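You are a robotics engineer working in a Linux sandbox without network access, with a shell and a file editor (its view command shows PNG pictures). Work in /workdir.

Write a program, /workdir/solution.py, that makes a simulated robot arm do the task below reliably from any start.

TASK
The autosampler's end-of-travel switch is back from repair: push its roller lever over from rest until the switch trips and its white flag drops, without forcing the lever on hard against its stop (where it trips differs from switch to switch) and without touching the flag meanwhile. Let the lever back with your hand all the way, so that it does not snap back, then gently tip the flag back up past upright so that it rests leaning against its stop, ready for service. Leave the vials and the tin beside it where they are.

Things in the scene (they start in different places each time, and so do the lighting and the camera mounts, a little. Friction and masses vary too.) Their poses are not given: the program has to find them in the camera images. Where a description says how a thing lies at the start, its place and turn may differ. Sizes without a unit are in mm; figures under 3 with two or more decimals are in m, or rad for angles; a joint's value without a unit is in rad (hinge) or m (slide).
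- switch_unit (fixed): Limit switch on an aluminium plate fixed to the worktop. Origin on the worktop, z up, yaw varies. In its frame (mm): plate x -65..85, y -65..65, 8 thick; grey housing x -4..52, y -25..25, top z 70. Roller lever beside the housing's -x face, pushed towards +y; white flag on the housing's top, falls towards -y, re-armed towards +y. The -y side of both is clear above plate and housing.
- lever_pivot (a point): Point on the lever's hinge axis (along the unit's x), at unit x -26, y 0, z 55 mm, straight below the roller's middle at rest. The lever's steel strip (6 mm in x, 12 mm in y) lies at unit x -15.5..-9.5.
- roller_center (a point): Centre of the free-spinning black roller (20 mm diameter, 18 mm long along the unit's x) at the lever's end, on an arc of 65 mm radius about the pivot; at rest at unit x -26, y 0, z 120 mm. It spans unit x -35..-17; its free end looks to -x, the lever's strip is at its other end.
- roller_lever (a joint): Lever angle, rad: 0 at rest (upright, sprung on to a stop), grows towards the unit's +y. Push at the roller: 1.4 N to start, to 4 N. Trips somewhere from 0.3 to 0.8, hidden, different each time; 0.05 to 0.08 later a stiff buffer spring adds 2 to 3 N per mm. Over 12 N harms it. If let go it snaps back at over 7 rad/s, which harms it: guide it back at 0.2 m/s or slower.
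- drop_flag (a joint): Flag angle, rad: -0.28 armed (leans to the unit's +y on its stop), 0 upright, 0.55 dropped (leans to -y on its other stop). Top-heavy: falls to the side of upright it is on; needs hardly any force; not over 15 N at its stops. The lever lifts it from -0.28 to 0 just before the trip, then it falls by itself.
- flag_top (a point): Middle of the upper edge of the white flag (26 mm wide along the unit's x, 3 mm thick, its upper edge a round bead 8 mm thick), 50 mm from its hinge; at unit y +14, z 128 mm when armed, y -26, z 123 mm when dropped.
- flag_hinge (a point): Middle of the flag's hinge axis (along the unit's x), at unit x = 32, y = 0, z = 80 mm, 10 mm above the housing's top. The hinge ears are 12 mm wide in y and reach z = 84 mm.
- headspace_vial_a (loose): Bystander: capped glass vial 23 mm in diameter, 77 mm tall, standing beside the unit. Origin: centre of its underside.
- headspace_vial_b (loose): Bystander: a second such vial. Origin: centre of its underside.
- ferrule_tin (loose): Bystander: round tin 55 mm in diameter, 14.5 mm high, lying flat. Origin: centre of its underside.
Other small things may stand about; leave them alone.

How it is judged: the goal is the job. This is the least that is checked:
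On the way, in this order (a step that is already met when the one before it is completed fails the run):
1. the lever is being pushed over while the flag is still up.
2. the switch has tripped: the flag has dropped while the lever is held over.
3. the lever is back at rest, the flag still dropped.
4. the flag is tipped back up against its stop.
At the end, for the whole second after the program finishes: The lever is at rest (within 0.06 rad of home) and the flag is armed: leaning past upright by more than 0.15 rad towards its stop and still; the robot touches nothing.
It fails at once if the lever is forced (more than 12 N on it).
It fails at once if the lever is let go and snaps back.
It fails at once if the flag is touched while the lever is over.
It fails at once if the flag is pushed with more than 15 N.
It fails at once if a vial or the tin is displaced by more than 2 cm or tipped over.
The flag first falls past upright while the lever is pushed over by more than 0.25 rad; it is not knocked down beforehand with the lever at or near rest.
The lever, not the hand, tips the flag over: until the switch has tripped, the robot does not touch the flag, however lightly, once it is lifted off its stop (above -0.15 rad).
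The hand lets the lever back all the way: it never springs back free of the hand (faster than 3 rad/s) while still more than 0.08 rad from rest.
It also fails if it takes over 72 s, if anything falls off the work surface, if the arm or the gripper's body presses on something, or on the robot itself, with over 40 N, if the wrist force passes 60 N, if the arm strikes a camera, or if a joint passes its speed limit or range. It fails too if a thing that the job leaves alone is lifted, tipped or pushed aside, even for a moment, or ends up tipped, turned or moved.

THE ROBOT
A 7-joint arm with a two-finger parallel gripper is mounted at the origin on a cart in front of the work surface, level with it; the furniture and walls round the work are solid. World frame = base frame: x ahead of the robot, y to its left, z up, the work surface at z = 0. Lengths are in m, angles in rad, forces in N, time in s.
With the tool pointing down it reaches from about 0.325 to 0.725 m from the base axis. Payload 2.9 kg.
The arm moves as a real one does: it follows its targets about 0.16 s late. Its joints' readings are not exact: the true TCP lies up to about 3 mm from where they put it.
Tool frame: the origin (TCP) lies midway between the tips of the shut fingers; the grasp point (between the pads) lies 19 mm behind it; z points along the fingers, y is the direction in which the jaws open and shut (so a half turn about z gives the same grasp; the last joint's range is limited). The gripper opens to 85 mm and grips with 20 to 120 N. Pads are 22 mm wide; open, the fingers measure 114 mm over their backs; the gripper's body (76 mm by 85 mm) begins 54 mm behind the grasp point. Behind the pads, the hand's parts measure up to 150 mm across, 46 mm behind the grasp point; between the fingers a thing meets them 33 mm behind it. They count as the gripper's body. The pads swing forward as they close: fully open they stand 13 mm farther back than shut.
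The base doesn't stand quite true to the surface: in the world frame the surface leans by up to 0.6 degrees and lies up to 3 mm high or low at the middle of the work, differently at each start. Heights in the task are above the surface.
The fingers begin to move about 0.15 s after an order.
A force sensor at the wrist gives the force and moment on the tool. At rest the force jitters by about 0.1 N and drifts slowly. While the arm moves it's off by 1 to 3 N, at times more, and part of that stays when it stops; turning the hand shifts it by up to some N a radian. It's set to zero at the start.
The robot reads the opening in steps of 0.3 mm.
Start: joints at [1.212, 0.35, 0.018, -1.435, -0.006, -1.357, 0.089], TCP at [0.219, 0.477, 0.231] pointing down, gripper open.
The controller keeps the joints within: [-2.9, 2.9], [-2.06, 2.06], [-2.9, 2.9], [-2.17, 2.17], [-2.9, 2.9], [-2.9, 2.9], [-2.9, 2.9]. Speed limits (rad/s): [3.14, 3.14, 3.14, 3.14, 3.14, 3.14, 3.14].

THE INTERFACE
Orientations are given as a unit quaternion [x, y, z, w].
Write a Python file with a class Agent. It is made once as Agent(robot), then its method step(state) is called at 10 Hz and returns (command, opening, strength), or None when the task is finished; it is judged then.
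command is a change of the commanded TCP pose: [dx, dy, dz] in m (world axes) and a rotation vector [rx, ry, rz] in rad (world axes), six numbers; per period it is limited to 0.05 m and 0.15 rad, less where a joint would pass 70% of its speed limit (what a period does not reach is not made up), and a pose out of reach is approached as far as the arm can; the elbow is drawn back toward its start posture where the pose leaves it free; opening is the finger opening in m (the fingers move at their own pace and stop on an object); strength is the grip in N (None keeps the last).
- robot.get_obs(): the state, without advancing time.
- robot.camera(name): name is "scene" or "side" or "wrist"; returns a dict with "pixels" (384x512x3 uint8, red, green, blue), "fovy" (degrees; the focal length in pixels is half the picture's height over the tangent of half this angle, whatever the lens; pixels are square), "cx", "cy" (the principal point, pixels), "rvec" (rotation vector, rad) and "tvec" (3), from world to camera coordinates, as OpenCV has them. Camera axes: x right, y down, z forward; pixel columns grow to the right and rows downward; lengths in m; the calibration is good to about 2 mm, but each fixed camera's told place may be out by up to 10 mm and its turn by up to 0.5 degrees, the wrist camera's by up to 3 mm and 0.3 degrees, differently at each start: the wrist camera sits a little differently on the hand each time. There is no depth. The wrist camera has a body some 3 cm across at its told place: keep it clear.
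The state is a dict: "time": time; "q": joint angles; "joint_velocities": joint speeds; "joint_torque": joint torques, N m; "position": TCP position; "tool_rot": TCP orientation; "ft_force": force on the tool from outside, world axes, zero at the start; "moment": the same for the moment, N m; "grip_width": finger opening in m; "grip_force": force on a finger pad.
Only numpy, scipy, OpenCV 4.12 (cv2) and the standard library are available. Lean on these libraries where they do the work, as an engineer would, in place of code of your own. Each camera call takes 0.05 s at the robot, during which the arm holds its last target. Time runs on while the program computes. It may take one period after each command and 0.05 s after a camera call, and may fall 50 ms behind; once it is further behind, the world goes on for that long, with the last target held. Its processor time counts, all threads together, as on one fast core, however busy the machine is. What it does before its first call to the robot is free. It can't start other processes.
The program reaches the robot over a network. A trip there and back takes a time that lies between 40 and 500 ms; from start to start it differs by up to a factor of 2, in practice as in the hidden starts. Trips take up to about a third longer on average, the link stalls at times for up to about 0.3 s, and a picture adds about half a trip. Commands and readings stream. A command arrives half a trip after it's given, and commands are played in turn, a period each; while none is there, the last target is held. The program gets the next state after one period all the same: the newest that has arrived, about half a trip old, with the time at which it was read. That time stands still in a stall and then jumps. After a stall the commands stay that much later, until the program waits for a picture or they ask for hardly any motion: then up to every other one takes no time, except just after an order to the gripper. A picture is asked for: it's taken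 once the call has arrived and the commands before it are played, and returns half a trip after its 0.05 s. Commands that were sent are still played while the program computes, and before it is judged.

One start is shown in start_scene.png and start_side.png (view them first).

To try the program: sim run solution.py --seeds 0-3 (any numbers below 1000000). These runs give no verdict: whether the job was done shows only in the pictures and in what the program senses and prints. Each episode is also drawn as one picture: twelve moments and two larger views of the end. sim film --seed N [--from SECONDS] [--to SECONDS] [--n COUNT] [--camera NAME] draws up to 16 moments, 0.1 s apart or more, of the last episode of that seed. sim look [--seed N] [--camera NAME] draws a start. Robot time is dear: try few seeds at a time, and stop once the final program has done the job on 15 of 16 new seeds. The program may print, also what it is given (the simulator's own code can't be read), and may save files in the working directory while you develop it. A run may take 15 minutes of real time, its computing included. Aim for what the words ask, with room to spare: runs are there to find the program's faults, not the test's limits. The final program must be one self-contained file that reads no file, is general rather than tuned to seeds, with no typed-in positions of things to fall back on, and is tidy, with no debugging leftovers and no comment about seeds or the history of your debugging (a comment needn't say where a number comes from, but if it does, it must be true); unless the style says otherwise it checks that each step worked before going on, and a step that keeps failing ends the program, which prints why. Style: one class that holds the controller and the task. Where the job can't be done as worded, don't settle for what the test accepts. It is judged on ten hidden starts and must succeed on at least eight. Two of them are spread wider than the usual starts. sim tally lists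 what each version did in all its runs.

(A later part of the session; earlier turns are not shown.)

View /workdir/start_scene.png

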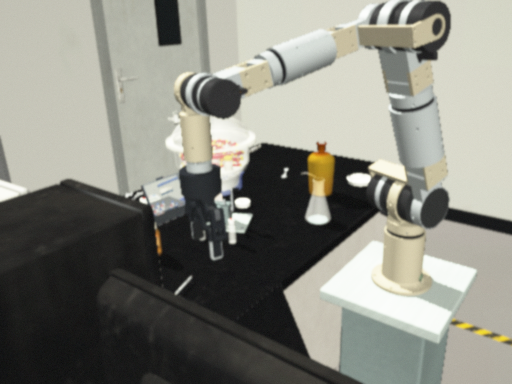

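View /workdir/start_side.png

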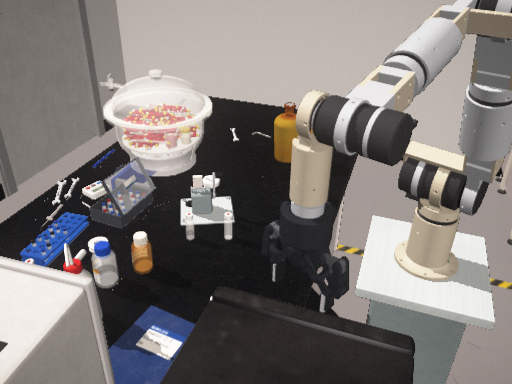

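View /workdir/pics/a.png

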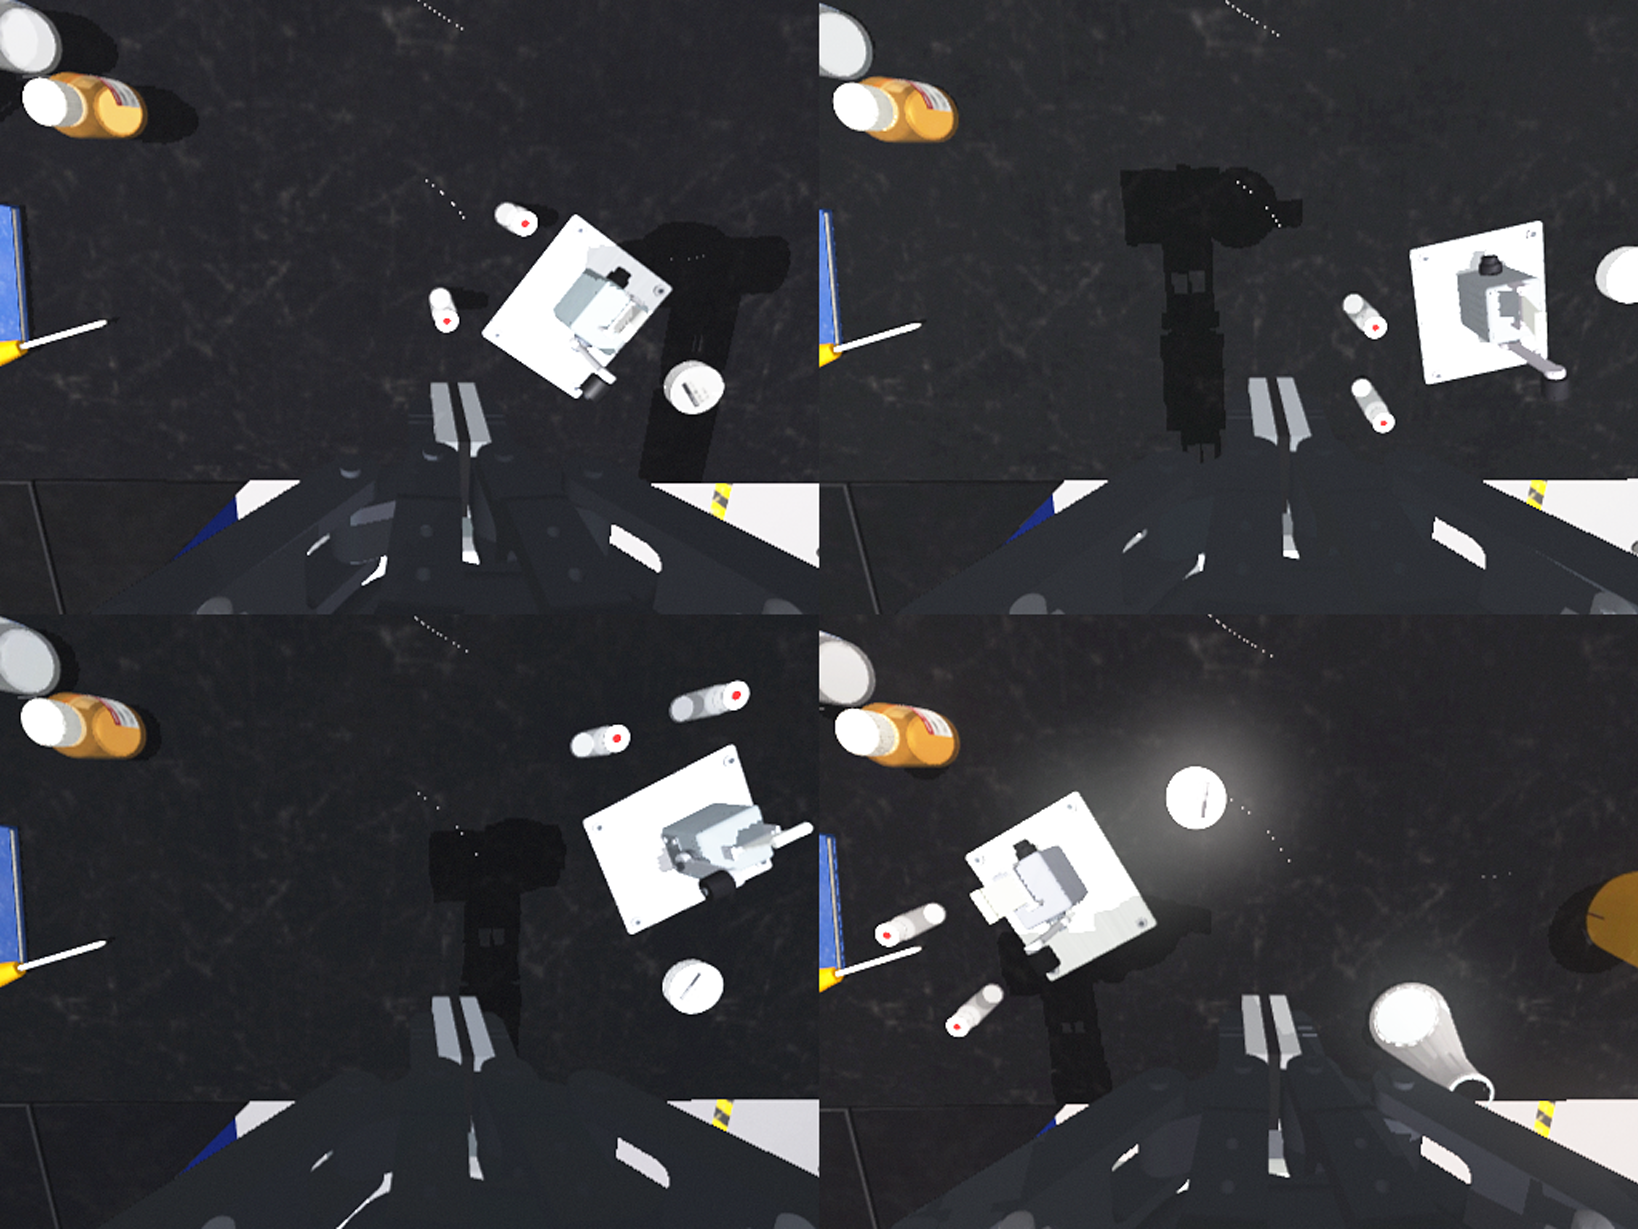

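```bash
cd /workdir; cat > solution.py <<'E'
"""Trip a limit switch by its roller lever, guide the lever back and re-arm its flag."""
import cv2
import numpy as np
from scipy.ndimage import map_coordinates
from scipy.optimize import least_squares
from scipy.spatial.transform import Rotation

PERIOD = 0.1
PLATE_CENTRE = np.array([0.010, 0.0, 0.008])
PLATE_HALF = np.array([0.075, 0.065])
PIVOT = np.array([-0.026, 0.0, 0.055])
LEVER_LENGTH = 0.065
ROLLER_RADIUS = 0.010
HINGE = np.array([0.032, 0.0, 0.080])
FLAG_LENGTH = 0.050
FINGER_HALF = 0.007
GRIP = 20.0


class Agent:
    def __init__(self, robot):
        self.robot = robot
        self.task = None

    def step(self, state):
        self.state = state
        if self.task is None:
            self.goal = np.array(state["position"])
            self.turn = Rotation.from_quat(state["tool_rot"])
            self.task = self.run()
        command = next(self.task, None)
        return None if command is None else (command, 0.0, GRIP)

    def move(self, goal, turn=None, speed=0.2):
        turn = self.turn if turn is None else turn
        shift, spin = goal - self.goal, (turn * self.turn.inv()).as_rotvec()
        seconds = max(np.linalg.norm(shift) / speed, np.linalg.norm(spin) / 0.7)
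        u = np.linspace(0, 1, int(np.ceil(seconds / PERIOD)) + 2)
        self.goal, self.turn = goal, turn
        for share in np.diff(u * u * (3 - 2 * u)):
            yield np.r_[shift, spin] * share

    def hold(self, seconds):
        for _ in range(round(seconds / PERIOD)):
            yield np.zeros(6)

    def picture(self):
        view = self.robot.camera("wrist")
        focal = view["pixels"].shape[0] / 2 / np.tan(np.radians(view["fovy"]) / 2)
        lens = np.array([[focal, 0, view["cx"]], [0, focal, view["cy"]], [0, 0, 1]])
        rotation = Rotation.from_rotvec(view["rvec"]).as_matrix()
        return {"grey": cv2.cvtColor(view["pixels"], cv2.COLOR_RGB2GRAY).astype(np.float32),
                "matrix": lens @ np.c_[rotation, view["tvec"]]}

    @staticmethod
    def project(view, points):
        h = points @ view["matrix"][:, :3].T + view["matrix"][:, 3]
        return h[..., :2] / h[..., 2:]

    def sample(self, view, points):
        pixels = self.project(view, points)
        return map_coordinates(view["grey"], [pixels[..., 1], pixels[..., 0]], order=1, cval=np.nan)

    @staticmethod
    def to_world(unit, points):
        return np.asarray(points) @ Rotation.from_euler("z", unit[3]).as_matrix().T + unit[:3]

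    @staticmethod
    def pose_from_plate(centre, yaw):
        return np.r_[centre - Rotation.from_euler("z", yaw).apply(PLATE_CENTRE), yaw]

    def spot_plate(self, view):
        cell, reach = 0.004, 29
        xs, ys = np.arange(0.15, 0.95, cell), np.arange(-0.5, 0.5, cell)
        grid = np.stack(np.meshgrid(xs, ys, [PLATE_CENTRE[2]], indexing="ij"), -1)[:, :, 0]
        plan = np.nan_to_num(self.sample(view, grid), nan=128.0).astype(np.float32)
        dx, dy = np.mgrid[-reach:reach + 1, -reach:reach + 1] * cell
        best = (-np.inf, None)
        for yaw in np.radians(np.arange(-90, 90, 4)):
            c, s = np.cos(yaw), np.sin(yaw)
            out = np.maximum(abs(c * dx + s * dy) - PLATE_HALF[0], abs(c * dy - s * dx) - PLATE_HALF[1])
            inner, outer = (out < 0) & (out > -0.016), (out > 0) & (out < 0.016)
            score = cv2.filter2D(plan, -1, (inner / inner.sum() - outer / outer.sum()).astype(np.float32))
            at = np.unravel_index(score.argmax(), score.shape)
            if score[at] > best[0]:
                best = (score[at], self.pose_from_plate(grid[at], yaw))
        return best

    def fit_plate(self, view, unit):
        along = np.linspace(-0.9, 0.9, 25)
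        normals = np.repeat([[1., 0, 0], [-1, 0, 0], [0, 1, 0], [0, -1, 0]], len(along), axis=0)
        sideways = abs(normals[:, [1, 0, 2]]) * np.tile(along, 4)[:, None]
        rim = PLATE_CENTRE + (normals + sideways) * np.r_[PLATE_HALF, 0]
        for span in (0.012, 0.004):
            offsets = np.linspace(-span, span, 81)
            probes = self.to_world(unit, rim[:, None] + normals[:, None] * offsets[:, None])
            fall = -np.gradient(np.nan_to_num(self.sample(view, probes), nan=255.0), offsets, axis=1)
            weight = np.clip(fall - 0.5 * fall.max(1, keepdims=True), 0, None) + 1e-9
            edge = self.project(view, (probes * weight[..., None]).sum(1) / weight.sum(1)[:, None])
            across = self.project(view, probes[:, -1]) - self.project(view, probes[:, 0])
            across /= np.linalg.norm(across, axis=1, keepdims=True)

            def misfit(pose):
                return ((self.project(view, self.to_world(pose, rim)) - edge) * across).sum(1)

            unit = least_squares(misfit, unit, loss="cauchy", f_scale=0.5, x_scale=[1, 1, 1, 10]).x
        return unit, np.mean(abs(misfit(unit)) < 1.0)
E
cat > off.py <<'E'
import pickle,glob,cv2,numpy as np,time
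from solution import *
np.set_printoptions(precision=4,suppress=True)
class Fake:
    def camera(s,n): return s.c
fk=Fake(); A=Agent(fk)
def view(c): fk.c=c; return A.picture()
if __name__=='__main__':
  for f in sorted(glob.glob('d/ov_*')):
    v=view(pickle.load(open(f,'rb'))[0][1]); t=time.process_time()
    s,u=A.spot_plate(v); t1=time.process_time(); print(s,u,A.fit_plate(v,u),t1-t,time.process_time()-t1)
E
python3 off.py
```

```text
178.91872 [ 0.4537 -0.1504  0.     -0.5934] (array([ 0.4523, -0.1491, -0.0015, -0.6003]), np.float64(0.99)) 0.13874158000000003 0.01576972600000004
182.39505 [ 0.4563 -0.2504  0.      0.2443] (array([ 0.4575, -0.2516, -0.0019,  0.2291]), np.float64(0.98)) 0.1544620780000001 0.014299711999999909
179.92662 [ 0.5413 -0.2352  0.     -1.0821] (array([ 0.5421, -0.2355,  0.0015, -1.0752]), np.float64(0.87)) 0.1705800179999999 0.015456735999999971
151.60599 [0.4973 0.171  0.     0.5236] (array([0.4962, 0.1695, 0.0017, 0.4883]), np.float64(0.92)) 0.16819226199999981 0.014788190000000201
```

```bash
cd /workdir; cat > ex_tail.py <<'E'

import pickle,time
np.set_printoptions(precision=4,suppress=True)
Base=Agent
def down(yaw,tilt=0.0): return Rotation.from_euler('xz',[np.pi-tilt,yaw])
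class Agent(Base):
    def step(s,st):
        if s.task is None: s.log=[]; s.pics=[]; s.cmd=np.array(st['position']); s.tag=''
        r=Base.step(s,st)
        if r is None:
            pickle.dump((s.log,s.pics,s.unit),open('d/ex_%d.pkl'%(time.time()*1000),'wb'))
        else:
            s.cmd=s.cmd+r[0][:3]; s.log.append((st,s.cmd.copy(),s.tag))
        return r
    def snap(s,tag):
        c=s.robot.camera('wrist'); o=s.robot.get_obs(); s.pics.append((tag,c,o,s.goal.copy())); s.state=o
        class F:
            def camera(self,n): return c
        r=s.robot; s.robot=F(); v=s.picture(); s.robot=r
        return v
    def trim(s):
        yield from s.hold(0.5); s.snap('trim'); e=s.goal-s.state['position']; print('trim',e)
        yield np.r_[e,0,0,0]
    def run(s):
        yield from s.move(s.goal+[0.02,-0.03,0.1])
        yield from s.move(np.array([0.53,0,0.34]),down(0),0.25)
        yield from s.hold(0.3)
        v=s.snap('ov'); sc,u=s.spot_plate(v); u,q=s.fit_plate(v,u); print(sc,u,q)
        yield from s.move(s.to_world(u,[-0.035,0,0.21]),down(u[3]))
        yield from s.hold(0.6)
        v=s.snap('close'); u,q=s.fit_plate(v,u); print(u,q); s.unit=u
        al=0.45
        n=np.array([0,np.cos(al),-np.sin(al)]); a=np.array([0,-np.sin(al),-np.cos(al)])
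        def tip(th,gap=0): return s.to_world(u,PIVOT+[-0.003,0.065*np.sin(th),0.065*np.cos(th)]-n*(0.017+gap)+a*0.011)
        yield from s.move(tip(0,0.012)+[0,0,0.05],down(u[3],al))
        yield from s.trim()
        yield from s.move(tip(0,0.012),speed=0.08)
        yield from s.trim(); yield from s.hold(0.4)
        s.snap('pre'); f0=s.state['ft_force']; s.tag='push'
        yield from s.move(tip(0),speed=0.02)
        yield from s.move(tip(0.1),speed=0.02)
        ths=[0,0.1]; nw=Rotation.from_euler('z',u[3]).apply(n)
        for th in np.arange(0.12,0.97,0.025):
            ths.append(th)
            yield from s.move(tip(th),speed=0.05)
            yield from s.hold(0.2)
            s.snap('th%.3f'%th); f=-(s.state['ft_force']-f0)@nw
            print('%.2f th %.3f f %.2f'%(s.state['time'],th,f),(s.state['position']-s.goal)*1000)
            if f>1.4+3.2*th+2.2: break
        s.tag='back'
        for th in ths[::-3]+[0]: yield from s.move(tip(th),speed=0.05)
        yield from s.move(tip(0,0.012),speed=0.03); yield from s.hold(0.5); s.snap('post')
        yield from s.move(tip(0,0.012)+[0,0,0.05],speed=0.1); yield from s.hold(0.3); s.snap('post_up')
        s.tag='rearm'
        yield from s.move(s.to_world(u,[0.032,-0.052,0.17]),down(u[3]),speed=0.1)
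        yield from s.move(s.to_world(u,[0.032,-0.052,0.114]),speed=0.08)
        yield from s.trim(); s.snap('r0')
        for y in (-0.03,-0.02,-0.012,-0.005):
            yield from s.move(s.to_world(u,[0.032,y,0.114]),speed=0.03); yield from s.hold(0.4); s.snap('r%.3f'%y)
        yield from s.move(s.to_world(u,[0.032,-0.02,0.114]),speed=0.05)
        yield from s.move(s.to_world(u,[0.032,-0.02,0.17]),speed=0.1)
        yield from s.move(tip(0,0.012)+[0,0,0.05],down(u[3],al),speed=0.1); yield from s.hold(0.3); s.snap('end')
E
cat solution.py ex_tail.py > ex.py; sim run ex.py --seeds 0-1
```

```text
seed 0: ran (32.87 s, 0.1 s of it while the program computed)
  peaks (forces smoothed over 0.04 s; joint_speed as a share of its limit): {'wrist_N': 11.8, 'joint_speed': 0.2}
  printed:
    178.778 [ 0.5421 -0.2356  0.0012 -1.079 ] 0.86
    [ 0.5451 -0.2396 -0.0006 -1.084 ] 0.97
    trim [-0.0025 -0.002  -0.0026]
    trim [0.001  0.0004 0.0009]
    11.94 th 0.120 f 1.86 [-0.9376 -1.1389  1.0966]
    12.58 th 0.145 f 2.08 [ 0.8041 -0.1224  0.9428]
    13.22 th 0.170 f 2.35 [0.6318 0.1059 1.1902]
    13.86 th 0.195 f 2.47 [ 0.0759 -0.1594  1.0484]
    14.49 th 0.220 f 2.51 [ 0.0993 -0.1009  1.09  ]
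    15.12 th 0.245 f 2.69 [ 0.1494 -0.0087  1.0667]
    15.77 th 0.270 f 2.54 [ 0.0743 -0.0365  1.0482]
    16.40 th 0.295 f 2.87 [0.1182 0.0022 1.0797]
    17.06 th 0.320 f 3.40 [-0.1928 -0.1987  1.1129]
    17.68 th 0.345 f 4.87 [-0.8838  0.016   1.2066]
    trim [-0.0008 -0.0017 -0.001 ]
seed 1: ran (40.25 s, 0.08 s of it while the program computed)
  peaks (forces smoothed over 0.04 s; joint_speed as a share of its limit): {'wrist_N': 15.27, 'joint_speed': 0.28}
  printed:
    151.15405 [0.4962 0.1695 0.0018 0.4882] 0.95
    [ 0.4918  0.1687 -0.0031  0.4883] 0.94
    trim [-0.0062  0.0004 -0.0031]
    trim [-0.0003  0.0005 -0.0001]
    12.03 th 0.120 f 1.91 [-0.1998  0.6318 -0.3582]
    12.80 th 0.145 f 1.80 [-0.2225  0.6417 -0.3205]
    13.54 th 0.170 f 1.85 [-0.2477  0.6021 -0.3135]
    14.28 th 0.195 f 1.77 [-0.3078  0.5346 -0.279 ]
    15.03 th 0.220 f 1.94 [-0.294   0.4907 -0.2254]
    15.77 th 0.245 f 1.96 [-0.3316  0.5537 -0.3523]
    16.52 th 0.270 f 2.01 [-0.324   0.4112 -0.2418]
    17.27 th 0.295 f 2.08 [-0.33    0.4652 -0.2679]
    18.02 th 0.320 f 2.06 [-0.4009  0.4652 -0.3031]
    18.77 th 0.345 f 2.26 [-0.3349  0.4485 -0.2778]
    19.53 th 0.370 f 2.60 [-0.5013  0.6697 -0.3627]
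    20.28 th 0.395 f 2.41 [-0.4497  0.6558 -0.3543]
    21.02 th 0.420 f 2.66 [-0.3513  0.4585 -0.2159]
    21.78 th 0.445 f 2.65 [-0.5127  0.4914 -0.3194]
    22.52 th 0.470 f 3.58 [-0.2778  0.0477 -0.121 ]
    23.27 th 0.495 f 4.74 [-0.2511 -0.1522  0.032 ]
    24.03 th 0.520 f 5.29 [ 0.3888 -1.3438  0.3468]
    trim [ 0.0005 -0.0007  0.0006]
seed 0 drawn, picture: /workdir/pics/film_7_0.png
seed 1 drawn, picture: /workdir/pics/film_7_1.png
2 run
```

```bash
cd /workdir; cat > v2.py <<'E'
import pickle,glob,cv2,numpy as np,sys
from scipy.spatial.transform import Rotation as R
np.set_printoptions(precision=1,suppress=True,linewidth=150)
for k,f in enumerate(sorted(glob.glob('d/ex_*'))[-2:]):
    log,pics,u=pickle.load(open(f,'rb')); Ri=R.from_euler('z',-u[3]); print(f,u)
    for st,cmd,tag in log:
        if tag in('back','rearm'): print('%.2f'%st['time'],tag,Ri.apply(st['position']-u[:3])*1000,Ri.apply(st['ft_force']))
    sel=pics[1:2]+pics[4:6]+pics[-13:]
    ims=[cv2.putText(p[1]['pixels'][:,:,::-1].copy(),p[0],(5,20),0,0.7,(0,255,0),2) for p in sel]
    cv2.imwrite('pics/a%d.png'%k,np.vstack([np.hstack(ims[i:i+4]) for i in range(0,16,4)]))
E
python3 v2.py
```

View /workdir/pics/a0.png

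View /workdir/pics/a1.png

```text
d/ex_1799221521855.pkl [ 0.5 -0.2 -0.  -1.1]
17.45 back [-29.5   0.5 115.1] [ 1.3 -3.8  2.6]
17.79 back [-29.4   1.2 114.8] [ 0.2 -4.6  2.5]
17.89 back [-29.4   1.3 114.9] [-0.1 -4.5  2.6]
17.99 back [-29.4   1.3 114.9] [-0.  -4.5  2.7]
18.09 back [-29.2   1.6 114.8] [-1.  -4.9  3.2]
18.19 back [-29.3   1.3 113.7] [ 0.3 -4.9  3.1]
18.29 back [-29.4  -0.9 113. ] [ 1.3 -3.3  1.6]
18.39 back [-29.3  -3.1 114.3] [ 0.8 -2.5  1.6]
18.49 back [-29.2  -6.1 115.8] [ 0.4 -2.3  1.4]
18.58 back [-29.1  -8.8 116.8] [-0.1 -2.3  1.4]
18.69 back [-29.  -11.6 117.6] [-0.2 -2.2  1. ]
18.78 back [-29.  -14.4 118. ] [-0.3 -2.   1.2]
18.89 back [-28.9 -17.6 118.4] [-0.2 -1.8  1. ]
18.99 back [-28.9 -19.6 118.7] [-0.1 -2.   0.6]
19.09 back [-28.9 -21.6 119.4] [-0.3 -1.8  0.5]
19.19 back [-28.8 -24.2 120.7] [-1.1 -1.9  1. ]
19.29 back [-28.7 -26.9 122.2] [-1.  -1.6  0.8]
19.39 back [-28.2 -28.3 122.9] [ 0.6 -0.4 -0.3]
19.48 back [-28.4 -29.4 123.4] [ 0.6 -0.3 -0.2]
19.59 back [-28.5 -30.  123.5] [ 0.5  0.1 -0.1]
19.69 back [-28.6 -30.1 123.5] [0.7 0.1 0. ]
20.03 back [-29.9 -28.6 123.6] [ 0.6 -0.1  0. ]
20.13 back [-30.6 -27.8 123.6] [ 0.   0.7 -0.1]
20.23 back [-30.2 -30.  124.8] [ 0.8 -0.5 -0.5]
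20.33 back [-30.8 -32.5 128.2] [ 0.6 -0.4 -0.7]
20.43 back [-30.  -32.8 136. ] [ 0.6 -0.1 -0.2]
20.53 back [-29.3 -32.3 146. ] [ 0.9 -0.4  0.1]
20.63 back [-29.5 -31.4 155.8] [ 1.1 -0.3 -0.4]
20.73 back [-29.4 -30.8 164.2] [ 0.3 -0.4 -0.1]
20.83 back [-29.2 -30.8 169.9] [ 0.7 -0.4  0.6]
20.93 rearm [-29.1 -30.8 172.2] [ 0.6 -0.5 -0.3]
21.26 rearm [-29.  -30.9 173.6] [ 0.6 -0.2 -0. ]
21.37 rearm [-28.9 -30.9 173.8] [ 0.3  0.  -0.2]
21.47 rearm [-25.9 -31.  175.6] [ 1.  -0.2  0.2]
21.56 rearm [-22.1 -31.4 175.5] [-0.2  0.2 -0.7]
21.67 rearm [-14.4 -34.3 174.8] [-0.1  0.5 -0.5]
21.77 rearm [ -4.7 -38.1 174.5] [-0.1  0.6  0.7]
21.87 rearm [  6.  -42.2 174.2] [0.7 0.1 1. ]
21.97 rearm [ 16.6 -46.6 174. ] [-0.1 -0.4  0.3]
22.07 rearm [ 26.9 -52.5 174. ] [0.9 0.3 0.8]
22.17 rearm [ 35.2 -60.  174.3] [ 0.9 -0.9  0.1]
22.27 rearm [ 35.3 -57.3 171.9] [ 0.9 -1.   0.9]
22.37 rearm [ 31.1 -49.4 167.4] [-0.3  0.1  0.2]
22.47 rearm [ 29.8 -46.7 162.7] [ 0.3 -0.6  0.5]
22.57 rearm [ 31.5 -49.5 153.9] [ 0.5 -0.2  0.6]
22.67 rearm [ 32.3 -51.1 142.8] [ 0.8 -0.3  0.1]
22.77 rearm [ 32.5 -52.  132.4] [ 0.6 -0.4  0.4]
22.87 rearm [ 32.4 -52.3 123.9] [ 0.2  0.6 -0.4]
22.97 rearm [ 32.3 -52.4 118.7] [ 0.7 -0.6 -0.3]
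23.07 rearm [ 32.3 -52.3 116.3] [ 0.8 -0.5  0.3]
23.17 rearm [ 32.2 -52.1 115.6] [ 0.7 -0.3  0. ]
23.27 rearm [ 32.  -51.9 115.3] [ 0.7 -0.3  0.1]
23.61 rearm [ 30.5 -49.7 115. ] [ 0.8 -0.1 -0.1]
23.94 rearm [ 32.8 -52.9 114.2] [ 0.7  0.2 -0. ]
24.04 rearm [ 33.1 -53.3 114.1] [ 0.5 -0.1 -0.2]
24.06 rearm [ 33.1 -53.3 114. ] [ 0.6 -0.1 -0.3]
24.06 rearm [ 33.1 -53.3 114. ] [ 0.6 -0.1 -0.3]
24.34 rearm [ 32.5 -52.5 112.6] [ 1.  -0.1  0.1]
24.43 rearm [ 32.5 -52.5 112.4] [ 1.  -0.1  0.2]
24.54 rearm [ 33.1 -51.3 112.8] [ 0.7 -0.3  0.3]
24.63 rearm [ 33.6 -48.7 113.3] [ 0.4 -0.2  0. ]
24.74 rearm [ 33.6 -44.5 113.6] [ 0.6 -0.9  0.1]
24.84 rearm [ 33.4 -41.1 114.1] [-0.1 -2.1  3.5]
24.94 rearm [ 33.7 -40.1 114.6] [-4.4 -4.6  7.1]
25.04 rearm [ 35.2 -39.2 114. ] [ 0.7 -1.8  1.2]
25.14 rearm [ 35.4 -36.5 115.1] [-2.2 -4.6  9.1]
25.48 rearm [ 35.5 -35.5 115.6] [-3.  -4.6  9. ]
25.57 rearm [ 35.5 -35.5 115.6] [-3.  -4.7  9.2]
25.68 rearm [ 35.5 -35.4 115.7] [-3.8 -5.   9.7]
25.77 rearm [ 35.7 -32.  114.4] [ 1.  -0.9 -0. ]
25.88 rearm [ 33.4 -25.9 113.6] [ 0.7 -0.4  0. ]
25.98 rearm [ 31.1 -20.4 113.6] [ 0.1 -0.1  0.5]
26.07 rearm [ 31.6 -19.8 113.7] [ 0.9 -0.3  0.4]
26.18 rearm [ 32.3 -20.2 113.9] [ 0.8 -0.2 -0. ]
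26.27 rearm [ 32.1 -19.8 113.9] [ 0.7 -0.4  0. ]
26.61 rearm [ 32.9 -21.  114. ] [ 0.7 -0.3  0.1]
26.71 rearm [ 33.2 -21.4 114. ] [ 0.7 -0.3 -0.2]
26.81 rearm [ 33.3 -21.  114.2] [ 0.8 -0.5 -0.1]
26.91 rearm [ 33.8 -19.8 114.1] [ 0.5 -0.4 -0.2]
26.92 rearm [ 33.9 -19.8 114.1] [ 0.7 -0.4 -0.2]
26.92 rearm [ 33.9 -19.8 114.1] [ 0.7 -0.4 -0.2]
27.21 rearm [ 33.4 -14.3 114. ] [ 0.4 -0.1 -0. ]
27.31 rearm [ 33.3 -13.8 114. ] [ 0.6  0.  -0.2]
27.71 rearm [ 33.2 -13.4 114. ] [ 0.5 -0.1  0.1]
27.81 rearm [ 33.2 -13.4 114. ] [0.6 0.  0.1]
27.91 rearm [ 33.2 -13.  114.1] [ 0.9 -0.1  0. ]
28.00 rearm [ 33.2 -11.6 114.1] [ 0.6 -0.3  0.1]
28.11 rearm [ 33.2  -9.3 114. ] [ 0.6 -0.2  0. ]
28.21 rearm [ 33.1  -7.6 114. ] [ 0.3 -0.1 -0.1]
28.31 rearm [ 33.1  -7.2 114. ] [ 0.8 -0.6 -0.1]
28.41 rearm [ 33.   -7.2 114. ] [ 0.9 -0.6 -0.1]
28.95 rearm [ 33.   -7.2 114. ] [ 0.6 -0.6 -0.2]
29.05 rearm [ 33.1  -7.2 114. ] [ 0.4 -0.8 -0.1]
29.15 rearm [ 33.1  -7.1 114. ] [ 0.1 -1.1  0.1]
29.25 rearm [ 33.5  -7.1 113.7] [-0.1 -1.5  1.4]
29.35 rearm [ 32.7  -8.9 111.5] [ 0.5 -0.   0.2]
29.45 rearm [ 32.6 -13.5 111.9] [ 0.5 -0.1  0.2]
29.55 rearm [ 33.4 -18.2 113. ] [ 0.1 -0.2 -0.4]
29.65 rearm [ 34.5 -20.7 115.1] [ 0.6 -0.1 -0.8]
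29.74 rearm [ 34.1 -22.9 118.4] [ 0.7  0.5 -0.3]
29.85 rearm [ 32.7 -24.9 126.7] [ 0.4  0.3 -0.8]
29.95 rearm [ 33.6 -24.3 138.5] [ 0.5 -0.1 -0.4]
30.05 rearm [ 33.6 -23.1 150. ] [ 0.9  0.  -0.1]
30.14 rearm [ 33.3 -22.  158.9] [ 0.6 -0.3  1.1]
30.15 rearm [ 33.2 -21.8 159.6] [ 0.5 -0.5  0.7]
30.35 rearm [ 31.  -20.9 168.3] [ 0.8  0.2 -0.5]
30.45 rearm [ 30.3 -21.3 169.7] [ 0.9  0.2 -0.3]
30.55 rearm [ 29.4 -24.1 172.1] [ 1.  -0.1 -0.3]
30.65 rearm [ 27.1 -29.4 174.8] [ 1.3 -1.5  0. ]
30.75 rearm [ 16.3 -27.7 174.5] [ 0.3 -1.8  0.3]
30.85 rearm [  2.4 -24.6 174.1] [0.2 0.1 0.1]
30.95 rearm [-10.  -23.6 174. ] [0.3 0.  0.9]
31.05 rearm [-18.5 -25.9 174.4] [ 0.4 -0.1 -0.3]
d/ex_1799221537879.pkl [ 0.5  0.2 -0.   0.5]
23.68 back [-29.2  11.  109.4] [-0.5 -4.6  4.7]
24.12 back [-29.3  10.8 109.2] [-0.3 -4.8  4.4]
24.23 back [-29.3  10.9 109.2] [-0.2 -4.7  4.4]
24.33 back [-29.3  10.9 109.2] [-0.2 -4.7  4.3]
24.43 back [-29.2  10.9 109.3] [-0.4 -5.1  4.2]
24.52 back [-29.2  10.9 109.3] [-0.2 -4.8  4. ]
24.63 back [-29.2  10.2 109.2] [ 0.4 -4.5  3.7]
24.73 back [-29.2   9.9 108.8] [ 0.7 -4.2  4.1]
24.82 back [-29.1  10.  108.7] [-0.4 -4.2  3.8]
24.93 back [-29.2   8.6 109.6] [ 0.5 -2.9  2.6]
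25.02 back [-29.2   5.3 111.1] [ 0.8 -2.9  2.1]
25.12 back [-29.1   1.9 112.4] [ 0.8 -2.6  1.8]
25.23 back [-29.1  -1.8 113.8] [ 0.3 -2.4  1.8]
25.32 back [-29.   -4.8 114.8] [ 0.2 -2.4  1.7]
25.43 back [-29.   -7.7 115.6] [-0.3 -2.1  1.6]
25.53 back [-28.9 -10.8 116.2] [-0.2 -2.2  0.9]
25.62 back [-28.9 -13.8 116.7] [-0.1 -2.1  1.1]
25.73 back [-28.9 -17.2 117.2] [-0.1 -2.4  1.1]
25.82 back [-28.8 -18.5 117.4] [-0.3 -1.6  1.2]
25.92 back [-28.8 -19.6 117.7] [-0.2 -1.6  1. ]
26.02 back [-28.8 -21.7 118.5] [ 0.1 -1.7  1. ]
26.13 back [-28.8 -24.6 119.5] [-0.5 -1.6  0.7]
26.23 back [-28.9 -27.2 120.5] [ 1.4 -1.7  0.6]
26.32 back [-28.8 -28.8 121.4] [ 0.7 -1.6  0.9]
26.43 back [-28.7 -29.6 121.8] [-0.2 -1.6  0.8]
26.52 back [-28.7 -29.9 122. ] [ 0.  -1.4  0.8]
26.99 back [-28.9 -30.6 122.6] [ 1.  -1.3  1. ]
27.10 back [-28.9 -30.6 122.6] [ 1.  -1.5  1. ]
27.20 back [-28.9 -30.7 123.1] [ 1.3 -1.4  1. ]
27.29 back [-29.6 -30.8 125.4] [-0.2  0.2 -0.7]
27.39 back [-29.3 -30.9 132. ] [ 0.1  0.6 -0.1]
27.50 back [-28.7 -30.8 142.9] [-0.2 -0.1  0.3]
27.59 back [-28.6 -30.6 152.7] [0.3 0.  0.3]
27.70 back [-28.5 -30.  162.8] [ 0.2 -0.2  0.7]
27.80 rearm [-28.5 -29.2 168.8] [-0.3 -0.   0.6]
28.24 rearm [-29.1 -29.9 172.2] [ 0.3 -0.1  0. ]
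28.34 rearm [-29.1 -30.1 172.3] [ 0.3 -0.2  0. ]
28.44 rearm [-28.8 -30.2 172.3] [-0.1 -0.  -0. ]
28.55 rearm [-26.5 -30.5 172.4] [-0.3  0.1  0. ]
28.64 rearm [-21.6 -31.9 173.4] [-0.8 -0.3 -0.1]
28.75 rearm [-13.  -35.  174.5] [-0.6  0.4  0.8]
28.85 rearm [ -3.4 -38.7 174.4] [-0.1 -0.3  0.5]
28.95 rearm [  7.1 -42.9 174.1] [-0.2  0.1  0.5]
29.05 rearm [ 16.8 -47.2 173.8] [ 0.9 -0.1 -0.3]
29.15 rearm [ 23.6 -54.  173.7] [ 0.5  0.2 -0. ]
29.25 rearm [ 27.  -58.8 173.7] [-0.2 -0.7  0.3]
29.34 rearm [ 30.3 -54.5 170.6] [ 0.2 -0.1  0.4]
29.44 rearm [ 31.2 -50.5 165.9] [-0.5  0.2 -0.4]
29.54 rearm [ 35.3 -48.6 159. ] [ 0.5 -0.2  0.3]
29.64 rearm [ 34.3 -48.7 148.4] [ 0.4 -0.4 -0. ]
29.75 rearm [ 33.3 -49.8 137.1] [-0.  -0.1  0.3]
29.84 rearm [ 32.7 -50.3 128.6] [ 0.3 -0.4  0.1]
29.93 rearm [ 32.3 -50.7 121.6] [ 0.1 -0.2 -0.2]
30.05 rearm [ 32.1 -50.7 116.3] [-0.3 -0.   0.3]
30.15 rearm [ 32.1 -50.6 114.6] [-0.2  0.   0.3]
30.24 rearm [ 32.1 -50.5 114. ] [0.2 0.2 0.1]
30.71 rearm [ 31.9 -51.3 113.3] [0.2 0.2 0.2]
31.18 rearm [ 31.8 -52.1 113.3] [0.2 0.2 0.1]
31.27 rearm [ 31.8 -52.1 113.3] [0.2 0.1 0.1]
31.38 rearm [ 31.8 -52.1 113.3] [0.1 0.  0.2]
31.48 rearm [ 32.  -51.8 113.3] [0.2 0.  0.2]
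31.57 rearm [ 32.2 -51.4 113.2] [-0.  -0.1  0.2]
31.67 rearm [ 32.2 -50.2 113. ] [ 0.2 -0.3 -0.2]
31.77 rearm [ 31.5 -47.9 113. ] [-0.  -0.3 -0. ]
31.88 rearm [ 31.2 -44.9 113.8] [ 0.  -1.4  2. ]
31.98 rearm [ 31.  -43.1 114.8] [ 0.8 -2.3  3.6]
32.07 rearm [ 31.3 -41.3 115.7] [-0.5 -4.9  7.9]
32.17 rearm [ 31.1 -40.4 116.4] [ 0.7 -3.   5.4]
32.27 rearm [ 31.1 -39.7 116.7] [ 0.5 -3.4  7. ]
32.37 rearm [ 31.1 -39.2 116.9] [ 0.5 -3.6  7.1]
32.84 rearm [ 31.1 -38.6 117.2] [-0.3 -3.9  8.3]
32.95 rearm [ 31.1 -38.5 117.2] [-0.3 -3.9  8.4]
33.05 rearm [ 31.2 -38.5 117.2] [-0.  -4.1  8.5]
33.15 rearm [ 31.1 -38.3 117.3] [-0.2 -4.   8.8]
33.24 rearm [ 31.2 -37.5 117.6] [-0.4 -4.9 10.7]
33.34 rearm [ 31.2 -36.  118.2] [-0.9 -5.4 12.7]
33.43 rearm [ 31.2 -34.1 118.9] [-0.8 -5.2 14.6]
33.55 rearm [ 30.2 -22.6 115.5] [ 0.8  7.  -2.8]
33.65 rearm [ 32.8 -14.3 115.3] [0.7 2.1 0.1]
34.09 rearm [ 32.5 -17.7 115.2] [-0.1 -0.2  0.2]
34.20 rearm [ 32.8 -16.6 115.2] [-0.2 -0.1  0.1]
34.30 rearm [ 32.7 -17.3 115.2] [-0.3 -0.2  0.3]
34.39 rearm [ 32.5 -18.2 115.2] [-0.  -0.2  0.5]
34.49 rearm [ 31.9 -18.2 114.5] [-0.3 -0.3  0.3]
34.59 rearm [ 31.5 -17.2 114. ] [-0.2 -0.3  0.4]
34.69 rearm [ 31.4 -15.3 113.7] [-0.2 -0.1  0.3]
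34.79 rearm [ 31.6 -13.4 113.5] [-0.2 -0.3  0.1]
35.25 rearm [ 31.9 -11.3 113.2] [-0.  -0.1  0.3]
35.36 rearm [ 31.9 -11.5 113.3] [ 0.1 -0.1  0.3]
35.46 rearm [ 31.9 -11.5 113.3] [ 0.  -0.1  0.3]
35.55 rearm [ 31.9 -11.4 113.4] [ 0.2 -0.2  0.2]
35.66 rearm [ 31.6 -10.6 113.6] [-0.1 -0.2  0.2]
35.76 rearm [ 31.6 -10.3 113.8] [ 0.2 -0.9 -0.5]
35.86 rearm [ 31.5 -10.5 114.2] [-0.   0.1  0.4]
35.96 rearm [ 31.5 -10.1 114.3] [ 0.  -3.2 -0.2]
36.41 rearm [ 31.6  -9.9 114.5] [-0.2 -5.3 -1.7]
36.51 rearm [ 31.6  -9.8 114.5] [-0.6 -6.2 -1.9]
36.61 rearm [ 31.6  -9.8 114.5] [-0.7 -6.  -1.7]
36.71 rearm [ 31.6  -9.9 114.5] [-0.2 -5.2 -1.4]
36.80 rearm [ 31.7 -10.1 114.3] [-0.3 -2.5  0.3]
36.91 rearm [ 31.7 -10.  114.2] [-0.4 -2.4  1.3]
37.00 rearm [ 31.6 -11.1 114.7] [-0.3 -0.3  0.1]
37.10 rearm [ 32.  -12.9 116.6] [-0.1  0.   0. ]
37.21 rearm [ 31.7 -14.3 120.3] [ 0.1 -0.2 -0.7]
37.31 rearm [ 31.8 -16.6 129.6] [ 0.4  0.2 -0.3]
37.41 rearm [ 32.1 -18.2 141.2] [0.5 0.7 0.9]
37.51 rearm [ 32.2 -19.6 152.6] [ 0.7 -0.3  0.9]
37.61 rearm [ 32.1 -20.6 161.8] [0.4 0.2 0.7]
37.70 rearm [ 31.6 -21.6 166.8] [0.1 0.2 0.6]
37.81 rearm [ 31.6 -22.8 170.9] [ 0.4 -0.3  0.9]
37.91 rearm [ 26.8 -23.1 172.1] [ 0.5 -0.1  0.5]
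38.00 rearm [ 19.5 -23.9 172.5] [ 0.1 -0.   0.1]
38.10 rearm [  9.6 -25.  172.8] [-0.3  0.3  0.1]
38.21 rearm [ -1.9 -25.9 173.3] [ 0.6 -0.2 -0.5]
38.29 rearm [ -9.8 -25.  173.7] [ 0.  -1.2  0. ]
38.39 rearm [-17.1 -23.6 173.9] [-0.3  0.2  0.3]
```

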